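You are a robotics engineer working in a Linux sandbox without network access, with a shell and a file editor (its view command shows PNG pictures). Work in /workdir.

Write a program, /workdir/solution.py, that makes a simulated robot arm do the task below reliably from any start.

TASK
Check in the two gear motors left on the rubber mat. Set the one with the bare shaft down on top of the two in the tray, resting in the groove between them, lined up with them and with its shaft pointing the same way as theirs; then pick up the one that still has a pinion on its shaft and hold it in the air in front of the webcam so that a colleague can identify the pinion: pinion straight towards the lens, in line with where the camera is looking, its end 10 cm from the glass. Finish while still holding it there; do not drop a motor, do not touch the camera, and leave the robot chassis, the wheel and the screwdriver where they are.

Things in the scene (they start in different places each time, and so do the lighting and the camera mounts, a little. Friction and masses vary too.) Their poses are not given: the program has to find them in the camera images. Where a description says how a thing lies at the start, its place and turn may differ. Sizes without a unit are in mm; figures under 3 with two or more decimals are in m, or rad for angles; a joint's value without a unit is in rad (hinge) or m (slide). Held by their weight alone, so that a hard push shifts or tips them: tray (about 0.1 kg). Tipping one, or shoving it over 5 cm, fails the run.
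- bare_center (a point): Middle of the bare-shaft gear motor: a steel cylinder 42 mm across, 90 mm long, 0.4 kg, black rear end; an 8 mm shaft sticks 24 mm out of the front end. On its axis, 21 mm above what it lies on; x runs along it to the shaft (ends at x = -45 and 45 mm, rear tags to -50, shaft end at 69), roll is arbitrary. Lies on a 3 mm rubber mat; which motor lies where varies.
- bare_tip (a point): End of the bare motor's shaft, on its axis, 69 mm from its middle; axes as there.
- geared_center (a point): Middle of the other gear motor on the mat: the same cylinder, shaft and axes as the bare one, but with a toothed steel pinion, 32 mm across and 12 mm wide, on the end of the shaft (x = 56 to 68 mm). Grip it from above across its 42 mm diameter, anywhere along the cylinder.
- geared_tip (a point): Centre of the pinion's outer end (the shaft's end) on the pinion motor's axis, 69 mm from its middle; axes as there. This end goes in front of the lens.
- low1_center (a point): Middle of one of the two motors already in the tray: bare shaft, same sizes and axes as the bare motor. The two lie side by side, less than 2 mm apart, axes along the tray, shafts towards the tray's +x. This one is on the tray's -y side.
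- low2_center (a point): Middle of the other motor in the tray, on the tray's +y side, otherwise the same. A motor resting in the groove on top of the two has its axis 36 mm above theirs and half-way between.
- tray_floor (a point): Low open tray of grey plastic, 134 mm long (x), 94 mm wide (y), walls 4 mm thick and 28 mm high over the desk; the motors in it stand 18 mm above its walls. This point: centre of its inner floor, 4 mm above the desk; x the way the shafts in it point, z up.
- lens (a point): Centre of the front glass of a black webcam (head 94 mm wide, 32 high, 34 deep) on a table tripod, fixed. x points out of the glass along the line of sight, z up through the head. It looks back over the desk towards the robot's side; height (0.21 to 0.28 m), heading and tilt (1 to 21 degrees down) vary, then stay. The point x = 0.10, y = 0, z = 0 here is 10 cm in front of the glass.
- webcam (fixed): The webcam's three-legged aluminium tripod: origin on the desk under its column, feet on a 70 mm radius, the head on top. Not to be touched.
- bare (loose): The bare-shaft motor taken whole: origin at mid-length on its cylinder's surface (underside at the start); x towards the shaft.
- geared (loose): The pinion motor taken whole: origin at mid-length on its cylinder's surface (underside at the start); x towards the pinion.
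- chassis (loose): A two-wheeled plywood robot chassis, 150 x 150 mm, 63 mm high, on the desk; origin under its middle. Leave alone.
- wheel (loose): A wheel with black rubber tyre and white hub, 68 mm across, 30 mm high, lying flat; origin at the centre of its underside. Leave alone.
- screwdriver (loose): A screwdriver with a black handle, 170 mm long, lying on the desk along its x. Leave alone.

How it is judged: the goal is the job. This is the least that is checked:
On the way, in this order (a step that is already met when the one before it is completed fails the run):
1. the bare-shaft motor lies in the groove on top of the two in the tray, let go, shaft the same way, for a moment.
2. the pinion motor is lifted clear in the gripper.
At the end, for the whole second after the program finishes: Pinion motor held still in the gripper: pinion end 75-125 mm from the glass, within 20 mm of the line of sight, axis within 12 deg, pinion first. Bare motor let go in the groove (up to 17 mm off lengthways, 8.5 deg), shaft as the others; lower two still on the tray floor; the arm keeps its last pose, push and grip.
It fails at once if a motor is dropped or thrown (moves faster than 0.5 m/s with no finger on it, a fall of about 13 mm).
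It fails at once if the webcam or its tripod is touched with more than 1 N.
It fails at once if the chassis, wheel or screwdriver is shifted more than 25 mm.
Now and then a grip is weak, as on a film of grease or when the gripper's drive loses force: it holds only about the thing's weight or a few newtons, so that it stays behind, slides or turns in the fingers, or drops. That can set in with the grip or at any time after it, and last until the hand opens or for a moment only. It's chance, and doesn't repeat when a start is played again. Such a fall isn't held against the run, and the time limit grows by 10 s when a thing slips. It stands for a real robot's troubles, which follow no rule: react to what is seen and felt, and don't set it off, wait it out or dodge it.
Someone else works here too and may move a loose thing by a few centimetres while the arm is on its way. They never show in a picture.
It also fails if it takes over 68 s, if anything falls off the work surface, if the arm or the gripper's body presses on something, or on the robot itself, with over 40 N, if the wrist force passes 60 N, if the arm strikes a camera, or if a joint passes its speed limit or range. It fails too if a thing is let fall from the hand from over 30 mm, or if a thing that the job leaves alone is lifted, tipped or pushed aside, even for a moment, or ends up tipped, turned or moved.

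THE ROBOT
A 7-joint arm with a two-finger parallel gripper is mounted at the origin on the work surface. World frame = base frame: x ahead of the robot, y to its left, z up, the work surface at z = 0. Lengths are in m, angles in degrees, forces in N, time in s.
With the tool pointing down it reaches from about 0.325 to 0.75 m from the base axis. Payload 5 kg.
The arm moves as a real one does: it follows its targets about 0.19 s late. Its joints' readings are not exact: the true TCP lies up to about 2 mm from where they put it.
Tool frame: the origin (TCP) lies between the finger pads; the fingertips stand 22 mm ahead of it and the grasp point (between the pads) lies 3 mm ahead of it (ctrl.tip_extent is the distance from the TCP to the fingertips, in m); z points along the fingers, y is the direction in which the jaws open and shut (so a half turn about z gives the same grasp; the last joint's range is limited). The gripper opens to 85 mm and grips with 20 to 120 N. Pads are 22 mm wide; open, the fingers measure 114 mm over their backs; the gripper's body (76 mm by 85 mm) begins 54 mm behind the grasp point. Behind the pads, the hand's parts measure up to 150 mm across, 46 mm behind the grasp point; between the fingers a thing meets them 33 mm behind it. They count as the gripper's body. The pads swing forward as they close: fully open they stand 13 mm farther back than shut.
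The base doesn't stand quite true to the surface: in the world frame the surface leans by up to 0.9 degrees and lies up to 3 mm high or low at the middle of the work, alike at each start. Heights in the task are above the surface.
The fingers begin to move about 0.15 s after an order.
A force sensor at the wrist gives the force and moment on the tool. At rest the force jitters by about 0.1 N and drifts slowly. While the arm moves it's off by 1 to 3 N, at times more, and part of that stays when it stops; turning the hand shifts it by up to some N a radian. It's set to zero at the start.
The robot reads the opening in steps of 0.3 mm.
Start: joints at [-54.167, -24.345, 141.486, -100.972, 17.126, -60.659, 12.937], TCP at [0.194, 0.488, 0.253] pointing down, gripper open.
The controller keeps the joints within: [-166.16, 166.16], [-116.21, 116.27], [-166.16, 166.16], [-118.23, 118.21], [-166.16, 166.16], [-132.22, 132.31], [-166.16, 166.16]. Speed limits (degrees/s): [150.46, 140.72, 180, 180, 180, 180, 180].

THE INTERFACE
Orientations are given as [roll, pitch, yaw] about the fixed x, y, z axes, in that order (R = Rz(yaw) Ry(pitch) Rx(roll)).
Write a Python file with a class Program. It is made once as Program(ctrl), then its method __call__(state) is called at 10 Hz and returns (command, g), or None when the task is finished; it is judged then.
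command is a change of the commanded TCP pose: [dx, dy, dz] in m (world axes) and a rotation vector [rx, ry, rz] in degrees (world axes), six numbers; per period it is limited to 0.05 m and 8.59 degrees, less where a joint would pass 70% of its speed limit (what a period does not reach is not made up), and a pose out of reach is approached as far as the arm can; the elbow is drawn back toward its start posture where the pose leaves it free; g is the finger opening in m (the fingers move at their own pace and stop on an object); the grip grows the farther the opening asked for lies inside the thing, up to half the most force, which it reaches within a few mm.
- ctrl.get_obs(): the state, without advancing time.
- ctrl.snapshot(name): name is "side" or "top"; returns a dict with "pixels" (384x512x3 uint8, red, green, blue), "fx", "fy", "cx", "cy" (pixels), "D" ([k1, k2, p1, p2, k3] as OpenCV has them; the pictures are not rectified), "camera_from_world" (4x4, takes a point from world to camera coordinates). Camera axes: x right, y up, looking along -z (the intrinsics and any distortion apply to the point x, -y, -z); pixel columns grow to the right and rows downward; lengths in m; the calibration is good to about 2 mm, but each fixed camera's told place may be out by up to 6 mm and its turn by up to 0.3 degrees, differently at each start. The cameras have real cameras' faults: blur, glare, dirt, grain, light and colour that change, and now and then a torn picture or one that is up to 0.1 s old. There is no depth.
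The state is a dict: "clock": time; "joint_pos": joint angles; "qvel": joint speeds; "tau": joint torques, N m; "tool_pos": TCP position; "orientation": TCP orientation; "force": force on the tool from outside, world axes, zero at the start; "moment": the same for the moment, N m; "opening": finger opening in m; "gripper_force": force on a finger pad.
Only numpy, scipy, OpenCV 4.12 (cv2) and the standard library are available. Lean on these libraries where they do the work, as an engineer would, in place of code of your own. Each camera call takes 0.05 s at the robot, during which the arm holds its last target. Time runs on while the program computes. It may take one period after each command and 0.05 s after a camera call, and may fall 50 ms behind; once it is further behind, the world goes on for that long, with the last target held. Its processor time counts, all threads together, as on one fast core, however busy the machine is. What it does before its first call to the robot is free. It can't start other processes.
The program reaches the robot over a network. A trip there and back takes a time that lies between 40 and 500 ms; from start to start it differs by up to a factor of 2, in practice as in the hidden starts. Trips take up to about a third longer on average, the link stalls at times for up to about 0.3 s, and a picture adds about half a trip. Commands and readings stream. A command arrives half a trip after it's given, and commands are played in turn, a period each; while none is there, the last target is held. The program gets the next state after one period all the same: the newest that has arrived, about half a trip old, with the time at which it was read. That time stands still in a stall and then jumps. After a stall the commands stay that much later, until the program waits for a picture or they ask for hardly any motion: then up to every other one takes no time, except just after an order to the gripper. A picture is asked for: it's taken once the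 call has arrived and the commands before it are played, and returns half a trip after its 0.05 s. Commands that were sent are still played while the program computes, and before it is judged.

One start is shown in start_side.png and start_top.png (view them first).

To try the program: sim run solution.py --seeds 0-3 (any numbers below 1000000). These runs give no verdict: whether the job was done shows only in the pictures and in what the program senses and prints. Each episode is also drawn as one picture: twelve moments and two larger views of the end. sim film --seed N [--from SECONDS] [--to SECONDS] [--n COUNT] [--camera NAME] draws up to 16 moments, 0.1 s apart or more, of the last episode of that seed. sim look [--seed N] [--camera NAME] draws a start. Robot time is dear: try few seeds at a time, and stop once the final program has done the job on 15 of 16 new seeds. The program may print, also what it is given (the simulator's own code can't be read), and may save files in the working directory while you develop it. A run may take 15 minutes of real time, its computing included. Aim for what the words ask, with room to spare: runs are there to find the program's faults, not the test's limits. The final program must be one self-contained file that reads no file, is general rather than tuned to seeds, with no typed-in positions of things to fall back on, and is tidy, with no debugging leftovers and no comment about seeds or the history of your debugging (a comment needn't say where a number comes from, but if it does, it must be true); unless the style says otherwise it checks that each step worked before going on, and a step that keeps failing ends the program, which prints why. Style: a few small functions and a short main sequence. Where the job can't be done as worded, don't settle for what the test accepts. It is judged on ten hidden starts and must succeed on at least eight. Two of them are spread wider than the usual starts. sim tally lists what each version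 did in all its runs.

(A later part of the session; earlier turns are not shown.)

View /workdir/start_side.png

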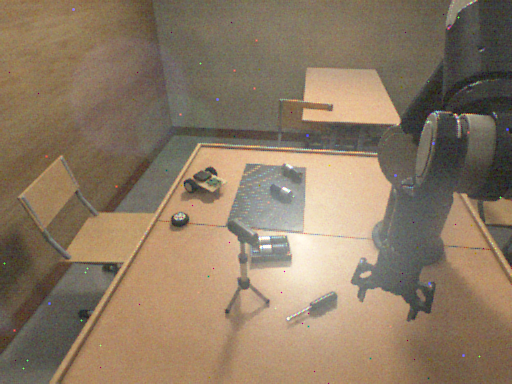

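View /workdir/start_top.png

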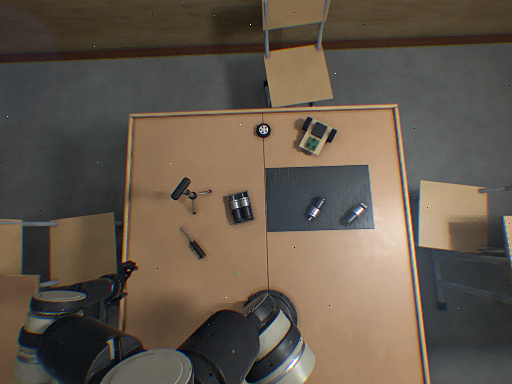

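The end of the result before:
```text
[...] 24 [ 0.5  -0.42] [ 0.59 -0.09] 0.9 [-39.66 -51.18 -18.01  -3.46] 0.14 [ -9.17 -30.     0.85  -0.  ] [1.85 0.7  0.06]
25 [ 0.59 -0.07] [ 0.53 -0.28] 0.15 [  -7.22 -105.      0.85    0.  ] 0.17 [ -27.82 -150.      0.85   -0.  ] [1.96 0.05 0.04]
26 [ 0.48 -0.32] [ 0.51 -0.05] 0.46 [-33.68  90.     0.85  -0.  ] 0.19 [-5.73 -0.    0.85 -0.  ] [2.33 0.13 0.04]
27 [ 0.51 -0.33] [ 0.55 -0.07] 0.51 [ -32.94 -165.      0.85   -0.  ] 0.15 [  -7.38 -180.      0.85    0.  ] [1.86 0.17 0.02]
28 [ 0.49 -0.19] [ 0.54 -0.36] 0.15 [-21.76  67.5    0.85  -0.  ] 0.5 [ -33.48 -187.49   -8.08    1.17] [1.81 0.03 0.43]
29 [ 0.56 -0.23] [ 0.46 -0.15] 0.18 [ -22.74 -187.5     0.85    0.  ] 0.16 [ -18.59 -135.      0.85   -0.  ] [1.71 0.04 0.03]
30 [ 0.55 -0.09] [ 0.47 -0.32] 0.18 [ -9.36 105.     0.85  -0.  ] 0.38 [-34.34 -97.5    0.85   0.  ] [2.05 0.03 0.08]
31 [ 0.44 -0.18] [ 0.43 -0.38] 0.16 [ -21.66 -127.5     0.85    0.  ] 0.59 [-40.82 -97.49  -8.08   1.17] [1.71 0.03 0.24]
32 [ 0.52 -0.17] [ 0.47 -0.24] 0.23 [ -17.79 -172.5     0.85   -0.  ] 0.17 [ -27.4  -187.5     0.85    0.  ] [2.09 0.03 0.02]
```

```bash
cd /workdir; sim run dev.py --seeds 0-3
```

```text
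seed 0: ran (70.74 s, 4.26 s of it while the program computed)
  peaks (forces smoothed over 0.04 s; joint_speed as a share of its limit): {'wrist_N': 49.72, 'joint_speed': 0.31}
  printed:
      file runs/r_1799220109.943.pkl
      [0.0] grip cost 0.199 [-32.65 -97.5    0.85  -0.  ]
      [5.0] moved? [0 0] 0.965 0.965
    8.5 s: the hand ran into something
      [13.6] bare shift [0. 0. 0.] 0.0
      [13.6] geared shift [0. 0. 0.] 0.0
      [13.6] grip cost 0.201 [-32.65 -97.5    0.85  -0.  ]
      [18.3] moved? [0 0] 0.964 0.964
    21.5 s: the motor slipped out of the fingers
      [26.6] bare shift [-4.  0.  0.] 0.0
      [26.6] geared shift [0. 0. 0.] 0.0
      [26.6] grip cost 0.202 [-32.9  -97.5    0.85  -0.  ]
      [31.8] moved? [0 0] 0.968 0.968
    35.4 s: the hand ran into something
      [40.5] bare shift [0. 0. 0.] 0.0
      [40.5] geared shift [0. 0. 0.] 0.0
      [40.5] grip cost 0.201 [-32.9  -97.5    0.85  -0.  ]
      [45.2] moved? [0 0] 0.973 0.973
    48.8 s: the hand ran into something
      [54.0] bare shift [0. 0. 0.] 0.0
      [54.0] geared shift [0. 0. 0.] 0.0
      [54.0] grip cost 0.201 [-32.9  -97.5    0.85  -0.  ]
      [58.8] moved? [0 0] 0.971 0.971
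    62.4 s: the hand ran into something
      [67.6] bare shift [0. 0. 0.] 0.0
      [67.6] geared shift [0. 0. 0.] 0.0
    Stopped: stack keeps failing: the hand ran into something
seed 1: ran (66.85 s, 5.36 s of it while the program computed)
  peaks (forces smoothed over 0.04 s; joint_speed as a share of its limit): {'wrist_N': 49.57, 'joint_speed': 0.32}
  printed:
      file runs/r_1799220109.843.pkl
      [0.0] grip cost 0.166 [-9.65 15.    0.85  0.  ]
      [5.0] moved? [0 0] 0.97 0.97
    8.4 s: the hand ran into something
      [13.1] bare shift [-4.    8.    0.12] 0.0
      [13.1] geared shift [0. 0. 0.] 0.0
      [13.1] grip cost 0.165 [-8.81 15.    0.85  0.  ]
      [17.2] moved? [0 0] 0.963 0.963
    20.6 s: the hand ran into something
      [25.3] bare shift [-4.    8.    0.12] 0.0
      [25.3] geared shift [0. 0. 0.] 0.0
      [25.3] grip cost 0.165 [-7.95 15.    0.85  0.  ]
      [29.5] moved? [0 0] 0.949 0.949
    32.9 s: the hand ran into something
      [37.5] bare shift [-4.    8.    0.12] 0.0
      [37.5] geared shift [0. 0. 0.] 0.0
      [37.5] grip cost 0.166 [  -7.07 -165.      0.85    0.  ]
      [43.1] moved? [0 0] 0.975 0.975
    46.5 s: the hand ran into something
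      [52.1] bare shift [-4.    8.    0.12] 0.0
      [52.1] geared shift [0. 0. 0.] 0.0
      [52.1] grip cost 0.164 [-6.17 15.    0.85  0.  ]
      [56.2] moved? [0 0] 0.983 0.983
    59.6 s: the motor slipped out of the fingers
      [63.8] bare shift [-4.    8.    0.12] 0.0
      [63.8] geared shift [0. 0. 0.] 0.0
    Stopped: stack keeps failing: the motor slipped out of the fingers
seed 2: stopped at 68.00 s: out of time (68.0 s, 4.73 s of it while the program computed)
  peaks (forces smoothed over 0.04 s; joint_speed as a share of its limit): {'wrist_N': 34.29, 'joint_speed': 0.35}; upsets: ['bare was moved 19 mm at 4.7 s']
  printed:
      file runs/r_1799220110.036.pkl
      [0.0] grip cost 0.306 [-32.71 -97.5    0.85   0.  ]
      [5.3] moved? [-1 -3] 0.93 0.611
    5.3 s: the bare motor has been moved
      [9.9] bare shift [20.   -8.   -0.12] 0.0
      [9.9] geared shift [0. 0. 0.] 0.0
      [9.9] grip cost 0.496 [-32.18 -97.49  -8.08   1.17]
      [15.3] moved? [0 0] 0.979 0.979
    18.7 s: the hand ran into something
      [23.9] bare shift [4. 0. 0.] 0.0
      [23.9] geared shift [0. 0. 0.] 0.0
      [23.9] grip cost 0.496 [-31.98 -97.49  -8.08   1.17]
      [29.4] resync [0.73 1.3  0.49] [-156.98  -52.02  134.81  -90.68   33.5   -52.2    66.65]
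      [30.0] moved? [0 0] 0.983 0.983
    33.6 s: the hand ran into something
      [38.9] bare shift [ 4.   -4.   -0.06] 0.0
      [38.9] geared shift [0. 0. 0.] 0.0
      [38.9] grip cost 0.493 [-32.1  -97.49  -8.08   1.17]
      [44.0] moved? [0 0] 0.981 0.981
    47.6 s: the hand ran into something
      [52.9] bare shift [ 4.   -4.   -0.06] 0.0
      [52.9] geared shift [0. 0. 0.] 0.0
      [52.9] grip cost 0.494 [-32.21 -97.49  -8.08   1.17]
      [57.9] moved? [0 0] 0.981 0.981
    61.5 s: the hand ran into something
      [66.8] bare shift [ 4.   -4.   -0.06] 0.0
      [66.8] geared shift [0. 0. 0.] 0.0
    Stopped: stack keeps failing: the hand ran into something
seed 3: ran (64.77 s, 5.03 s of it while the program computed)
  peaks (forces smoothed over 0.04 s; joint_speed as a share of its limit): {'wrist_N': 36.73, 'joint_speed': 0.32}; upsets: ['bare was moved 25 mm at 4.7 s']
  printed:
      file runs/r_1799220109.708.pkl
      [0.0] grip cost 0.16 [-22.17 -30.     0.85  -0.  ]
      [5.5] moved? [3 2] 0.976 0.562
    5.5 s: the bare motor has been moved
      [9.8] bare shift [-12.    24.     0.36] 0.0
      [9.8] geared shift [0. 0. 0.] 0.0
      [9.8] grip cost 0.158 [-20.49 -30.     0.85  -0.  ]
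      [14.6] moved? [0 0] 0.985 0.985
    18.0 s: the hand ran into something
      [22.8] bare shift [4. 0. 0.] 0.0
      [22.8] geared shift [0. 0. 0.] 0.0
      [22.8] grip cost 0.158 [-20.36 -30.     0.85  -0.  ]
      [27.5] moved? [0 0] 0.988 0.988
    31.0 s: the hand ran into something
      [35.7] bare shift [4. 0. 0.] 0.0
      [35.7] geared shift [0. 0. 0.] 0.0
      [35.7] grip cost 0.158 [-20.23 -30.     0.85  -0.  ]
      [40.5] moved? [0 0] 0.987 0.987
    43.9 s: the hand ran into something
      [48.6] bare shift [4. 0. 0.] 0.0
      [48.6] geared shift [0. 0. 0.] 0.0
      [48.6] grip cost 0.158 [-20.1  -30.     0.85  -0.  ]
      [53.4] moved? [0 0] 0.985 0.985
    56.9 s: the hand ran into something
      [61.6] bare shift [4. 0. 0.] 0.0
      [61.6] geared shift [0. 0. 0.] 0.0
    Stopped: stack keeps failing: the hand ran into something
seed 0 drawn, picture: /workdir/pics/film_40_0.png
seed 1 drawn, picture: /workdir/pics/film_40_1.png
seed 2 drawn, picture: /workdir/pics/film_40_2.png
seed 3 drawn, picture: /workdir/pics/film_40_3.png
4 run
```

```bash
cd /workdir; cat > tr.py <<'E'
import pickle,sys,numpy as np,glob
np.set_printoptions(precision=1,suppress=True,linewidth=200)
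R=pickle.load(open(glob.glob(f'runs/*{sys.argv[1]}*')[0],'rb'));a,b=map(float,sys.argv[2:4])
for st,t,h in R['states']:
    if a<=st['clock']<=b and t is not None: print('%.2f'%st['clock'],st['tool_pos']*1e3,'tz %.1f'%(t[2]*1e3),st['force'],st['moment']*100,'%.1f %.1f'%(st['opening']*1e3,st['gripper_force']),h)
E
python3 tr.py 109.943 6 9; python3 tr.py 109.943 20 22;  python3 tr.py 109.843 6.8 9
```

```text
6.00 [ 417.9 -266.5  123.8] tz 87.7 [ 0.7 -2.6  1. ] [-11.7  -0.3  -2.8] 80.0 0.0 (0.08, False)
6.10 [ 417.2 -266.8  110.9] tz 73.3 [ 0.1 -2.7  0.6] [-12.2   1.   -3. ] 80.0 0.0 (0.08, False)
6.20 [ 416.7 -267.3   97.4] tz 59.0 [-0.5 -3.4  0.6] [-13.1   1.3  -3.2] 80.0 0.0 (0.08, False)
6.29 [ 416.5 -267.4   84.7] tz 46.5 [-1.3 -4.3  0.8] [-12.6  -1.2  -1.6] 80.0 0.0 (0.08, False)
6.39 [ 416.2 -267.4   70.5] tz 37.5 [-0.3 -3.4 -0.2] [-13.2  -0.4  -2.1] 80.0 0.0 (0.08, False)
6.50 [ 415.  -267.4   55.7] tz 32.1 [-1.6 -3.6 -0.8] [-11.8   2.1  -3.1] 80.0 0.0 (0.08, False)
6.60 [ 415.  -267.6   44.7] tz 30.3 [-0.7 -3.7 -0.5] [-12.7   0.2  -2.2] 80.0 0.0 (0.08, False)
6.71 [ 415.4 -267.7   36.6] tz 30.3 [ 0.5 -3.2  0.2] [-13.   -0.1  -2. ] 80.0 0.0 (0.08, False)
6.81 [ 416.  -267.4   32.9] tz 30.3 [-0.2 -3.6 -0.4] [-12.5   1.4  -1.7] 80.0 0.0 (0.08, False)
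6.90 [ 416.9 -267.1   31.8] tz 30.3 [-0.5 -3.2  0.6] [-12.8   0.4  -2.9] 80.0 0.0 (0.08, False)
7.01 [ 417.6 -266.8   31.5] tz 30.3 [-0.4 -3.3  0.1] [-13.    0.5  -2.8] 80.0 0.0 (0.03, False)
7.10 [ 417.8 -266.6   31.4] tz 30.3 [-0.3 -3.   0.1] [-12.2   2.   -3.9] 80.0 0.0 (0.03, False)
7.20 [ 417.7 -266.6   31.3] tz 30.3 [-0.4 -3.1  0. ] [-12.1   1.6  -2. ] 73.1 0.0 (0.03, False)
7.30 [ 417.6 -266.7   31.1] tz 30.3 [-0.3 -3.2 -0.1] [-12.4   0.3  -3.5] 58.9 0.0 (0.03, False)
7.41 [ 417.3 -266.9   30.9] tz 30.3 [-1.7 -2.6 -0.1] [-8.9  9.  -3.4] 42.5 0.0 (0.03, False)
7.50 [ 417.5 -267.    30.9] tz 30.3 [-3.6 -1.6 37.8] [31.4 76.5 -1.9] 40.3 56.7 (0.03, False)
7.61 [ 417.5 -267.    30.9] tz 30.3 [-3.3 -1.  37.8] [41.3 69.4 -1.9] 40.3 56.7 (0.03, False)
7.70 [ 417.5 -267.    30.9] tz 30.3 [-3.4 -1.  37.9] [42.3 69.4 -0.6] 40.3 56.7 (0.03, False)
7.80 [ 417.5 -267.    30.9] tz 33.2 [-3.2 -0.9 37.8] [41.1 68.6 -2. ] 40.3 56.7 (0.03, True)
7.89 [ 417.5 -267.    30.9] tz 40.9 [-3.2  0.5 36. ] [67.3 68.8 -2. ] 40.3 56.6 (0.03, True)
8.00 [ 417.5 -267.2   31.6] tz 40.9 [-0.2 -3.3 -4.3] [-12.3  -2.9  -2.4] 40.0 60.9 (0.03, True)
8.11 [ 416.8 -267.6   35.6] tz 40.9 [-0.7 -3.3 -3.6] [-14.    5.5  -2.3] 40.0 60.9 (0.03, True)
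8.21 [ 418.2 -267.4   39.8] tz 40.9 [-1.  -2.9 -3.2] [-14.2   0.8  -3.5] 40.0 60.9 (0.03, True)
8.30 [ 419.2 -266.3   41.4] tz 40.9 [ 0.1 -3.2 -3.6] [-10.9  -0.5  -2.6] 40.0 60.9 (0.03, True)
8.39 [ 418.8 -266.    41.4] tz 40.9 [-0.4 -3.3 -3.6] [-11.6   1.1  -2.2] 40.0 60.9 (0.03, True)
8.50 [ 418.  -266.3   41.1] tz 40.9 [-0.2 -3.1 -3.9] [-14.3  -0.4  -2.5] 40.0 60.9 (0.03, True)
8.61 [ 417.6 -266.6   40.9] tz 40.9 [-0.3 -3.4 -4.2] [-12.9  -0.1  -3.4] 40.0 60.9 (0.08, True)
8.71 [ 417.5 -266.7   40.9] tz 40.9 [-0.2 -3.3 -3.9] [-13.5   1.5  -3.1] 40.0 60.9 (0.08, True)
8.80 [ 417.5 -266.7   40.9] tz 40.9 [-0.2 -3.2  0. ] [-12.3   1.1  -3.2] 47.2 0.0 (0.08, True)
8.90 [ 417.5 -266.8   41. ] tz 40.9 [-0.3 -3.2 -0.1] [-10.7   2.   -3.4] 61.7 0.0 (0.08, True)
9.00 [ 417.5 -266.8   41. ] tz 40.9 [-0.3 -3.2 -0.1] [-12.4   0.3  -4.2] 75.6 0.0 (0.08, True)
20.02 [ 415.9 -267.4   33.3] tz 30.3 [-0.4 -3.1 -0.7] [-12.7   0.6  -2.5] 80.0 0.0 (0.08, True)
20.12 [ 416.9 -267.1   31.8] tz 30.3 [-0.2 -3.4  0.2] [-11.    0.2  -2.5] 80.0 0.0 (0.08, True)
20.23 [ 417.5 -266.8   31.5] tz 30.3 [-0.5 -3.2 -0. ] [-12.9   0.5  -3.6] 80.0 0.0 (0.03, True)
20.32 [ 417.8 -266.6   31.4] tz 30.3 [-0.2 -3.2  0. ] [-13.1   0.6  -2.8] 80.0 0.0 (0.03, True)
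20.42 [ 417.8 -266.5   31.3] tz 30.3 [-0.2 -3.3 -0. ] [-13.5   0.6  -3.5] 74.3 0.0 (0.03, True)
20.52 [ 417.6 -266.7   31.1] tz 30.3 [-0.2 -3.5  0.1] [-12.2  -1.2  -3.7] 58.9 0.0 (0.03, True)
20.62 [ 417.3 -266.9   30.9] tz 30.3 [-0.1 -3.3 -0.2] [-13.1   0.9  -3.6] 44.1 0.0 (0.03, True)
20.72 [ 417.2 -266.9   30.9] tz 30.3 [-5.7  3.4 49.4] [126.8 119.   -0.9] 40.3 55.1 (0.03, True)
20.82 [ 417.2 -266.9   30.9] tz 30.3 [-5.4  3.7 49.3] [130.4 116.6  -1.1] 40.3 55.1 (0.03, True)
20.91 [ 417.2 -266.9   30.8] tz 30.3 [-0.4 -3.1 -2.6] [-11.4   2.2  -3. ] 41.0 29.6 (0.03, True)
21.02 [ 417.2 -266.9   30.7] tz 33.2 [ 0.4 -2.9  0.3] [ -9.3 -14.8  -3.5] 41.6 9.6 (0.03, True)
21.12 [ 417.1 -266.9   30.7] tz 41.8 [ 0.4 -2.7  0.3] [ -4.5 -12.4  -4. ] 41.6 9.2 (0.03, True)
21.22 [ 417.  -267.    31.2] tz 56.1 [ 0.6 -3.3 -0.9] [-10.1  -5.3  -1.2] 41.6 9.0 (0.03, True)
21.32 [ 415.9 -267.8   36.2] tz 76.2 [-0.1 -3.4 -1.4] [-11.2  -1.5  -1.8] 41.6 8.1 (0.03, True)
21.42 [ 415.5 -268.3   45.7] tz 99.1 [-0.4 -2.4  1.6] [-11.6   1.1  -1.4] 39.7 3.5 (0.03, True)
21.52 [ 416.4 -268.    61.7] tz 119.2 [-1.2 -3.4 -0.9] [-11.5   0.9  -2.7] 30.2 0.0 (0.03, True)
21.62 [ 417.7 -267.4   81.9] tz 119.2 [-0.1 -2.4 -0.4] [-12.6   1.3  -3.7] 29.9 0.0 (0.08, False)
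21.72 [ 418.4 -267.   102.7] tz 119.2 [-0.8 -3.2  1. ] [-12.6   1.9  -3.9] 29.9 0.0 (0.08, False)
21.82 [ 420.5 -265.9  116.2] tz 119.2 [ 0.9 -2.8  1.1] [-12.9  -0.9  -3.4] 35.9 0.0 (0.08, False)
21.92 [ 420.  -264.9  119.3] tz 119.2 [-0.  -2.7  1.1] [-10.1   0.2  -2.9] 50.7 0.0 (0.08, False)
6.88 [489.6 -82.5  34.4] tz 33.1 [-0.7  0.   0.1] [-0.8  0.5 -0.5] 80.0 0.0 (0.03, False)
6.97 [489.7 -82.2  34.3] tz 33.1 [-1.   0.   0.1] [ 0.3 -0.8  0.1] 80.0 0.0 (0.03, False)
7.08 [489.7 -82.3  34.2] tz 33.1 [-0.8 -0.1  0.3] [-1.3  0.2 -0.2] 70.9 0.0 (0.03, False)
7.17 [489.5 -82.6  33.9] tz 33.1 [-0.9 -0.5  0.6] [-13.2  -3.3  -0.7] 56.7 0.3 (0.03, False)
7.28 [489.2 -82.9  33.6] tz 33.1 [-2.1  5.5 12. ] [145.8  32.2   2.2] 41.3 10.3 (0.03, False)
7.38 [489.3 -82.9  33.6] tz 33.1 [-9.1  0.9 50.1] [ 38.1 154.    2.7] 40.3 54.8 (0.03, False)
7.47 [489.3 -82.9  33.6] tz 33.1 [-9.3  0.4 49. ] [ 29.4 159.8   3.3] 40.3 54.8 (0.03, False)
7.58 [489.4 -82.9  33.6] tz 33.1 [-9.2  0.4 48.9] [ 29.7 158.6   3.8] 40.3 54.8 (0.03, False)
7.67 [489.4 -82.9  33.6] tz 35.9 [-9.3  0.4 48.9] [ 30.5 158.3   1.7] 40.3 54.8 (0.03, True)
7.78 [489.3 -82.9  33.7] tz 43.6 [-6.7  0.5 38.1] [ 26.3 108.7   3.6] 40.3 55.6 (0.03, True)
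7.87 [489.3 -82.9  34.5] tz 43.6 [-0.9  0.2 -3.7] [ 0.8 -3.3 -0.5] 40.0 60.8 (0.03, True)
7.97 [489.  -83.4  38.6] tz 43.6 [-1.  -0.  -2.9] [-3.5  3.8  0.2] 40.0 60.8 (0.03, True)
8.07 [490.3 -82.6  42.8] tz 43.6 [-1.5  0.3 -2.6] [-1.2 -0.6 -0. ] 40.0 60.8 (0.03, True)
8.18 [490.8 -81.4  44.6] tz 43.6 [-0.8  0.2 -3. ] [ 1.3 -0.8 -0.6] 40.0 60.8 (0.03, True)
8.28 [490.2 -81.6  44.4] tz 43.6 [-1.3  0.  -3.1] [-0.7  0.4  0.4] 40.0 60.8 (0.03, True)
8.38 [489.5 -82.3  43.8] tz 43.6 [-1.1 -0.2 -2.8] [-1.8  1.3 -0.2] 40.0 60.8 (0.03, True)
8.47 [489.2 -82.6  43.5] tz 43.6 [-0.9 -0.  -3.5] [-1.8  1.  -0.6] 40.0 60.8 (0.08, True)
8.57 [489.1 -82.7  43.5] tz 43.6 [-1.  -0.1 -3.3] [-0.9  0.8 -0. ] 40.0 60.8 (0.08, True)
8.68 [489.1 -82.8  43.5] tz 43.6 [-1.  -0.1  0.1] [-0.1  0.6  0.1] 49.5 0.0 (0.08, True)
8.78 [489.2 -82.8  43.6] tz 43.6 [-1.  -0.1 -0.1] [-1.1 -0.1 -0.3] 64.3 0.0 (0.08, True)
8.88 [489.3 -82.7  43.7] tz 43.6 [-1.1 -0.1  0.1] [-2.8  0.1 -0.4] 77.8 0.0 (0.08, True)
8.97 [489.4 -82.6  43.8] tz 43.6 [-1.2 -0.1 -0.1] [-2.5  0.9 -0.1] 80.0 0.0 (0.08, True)
```

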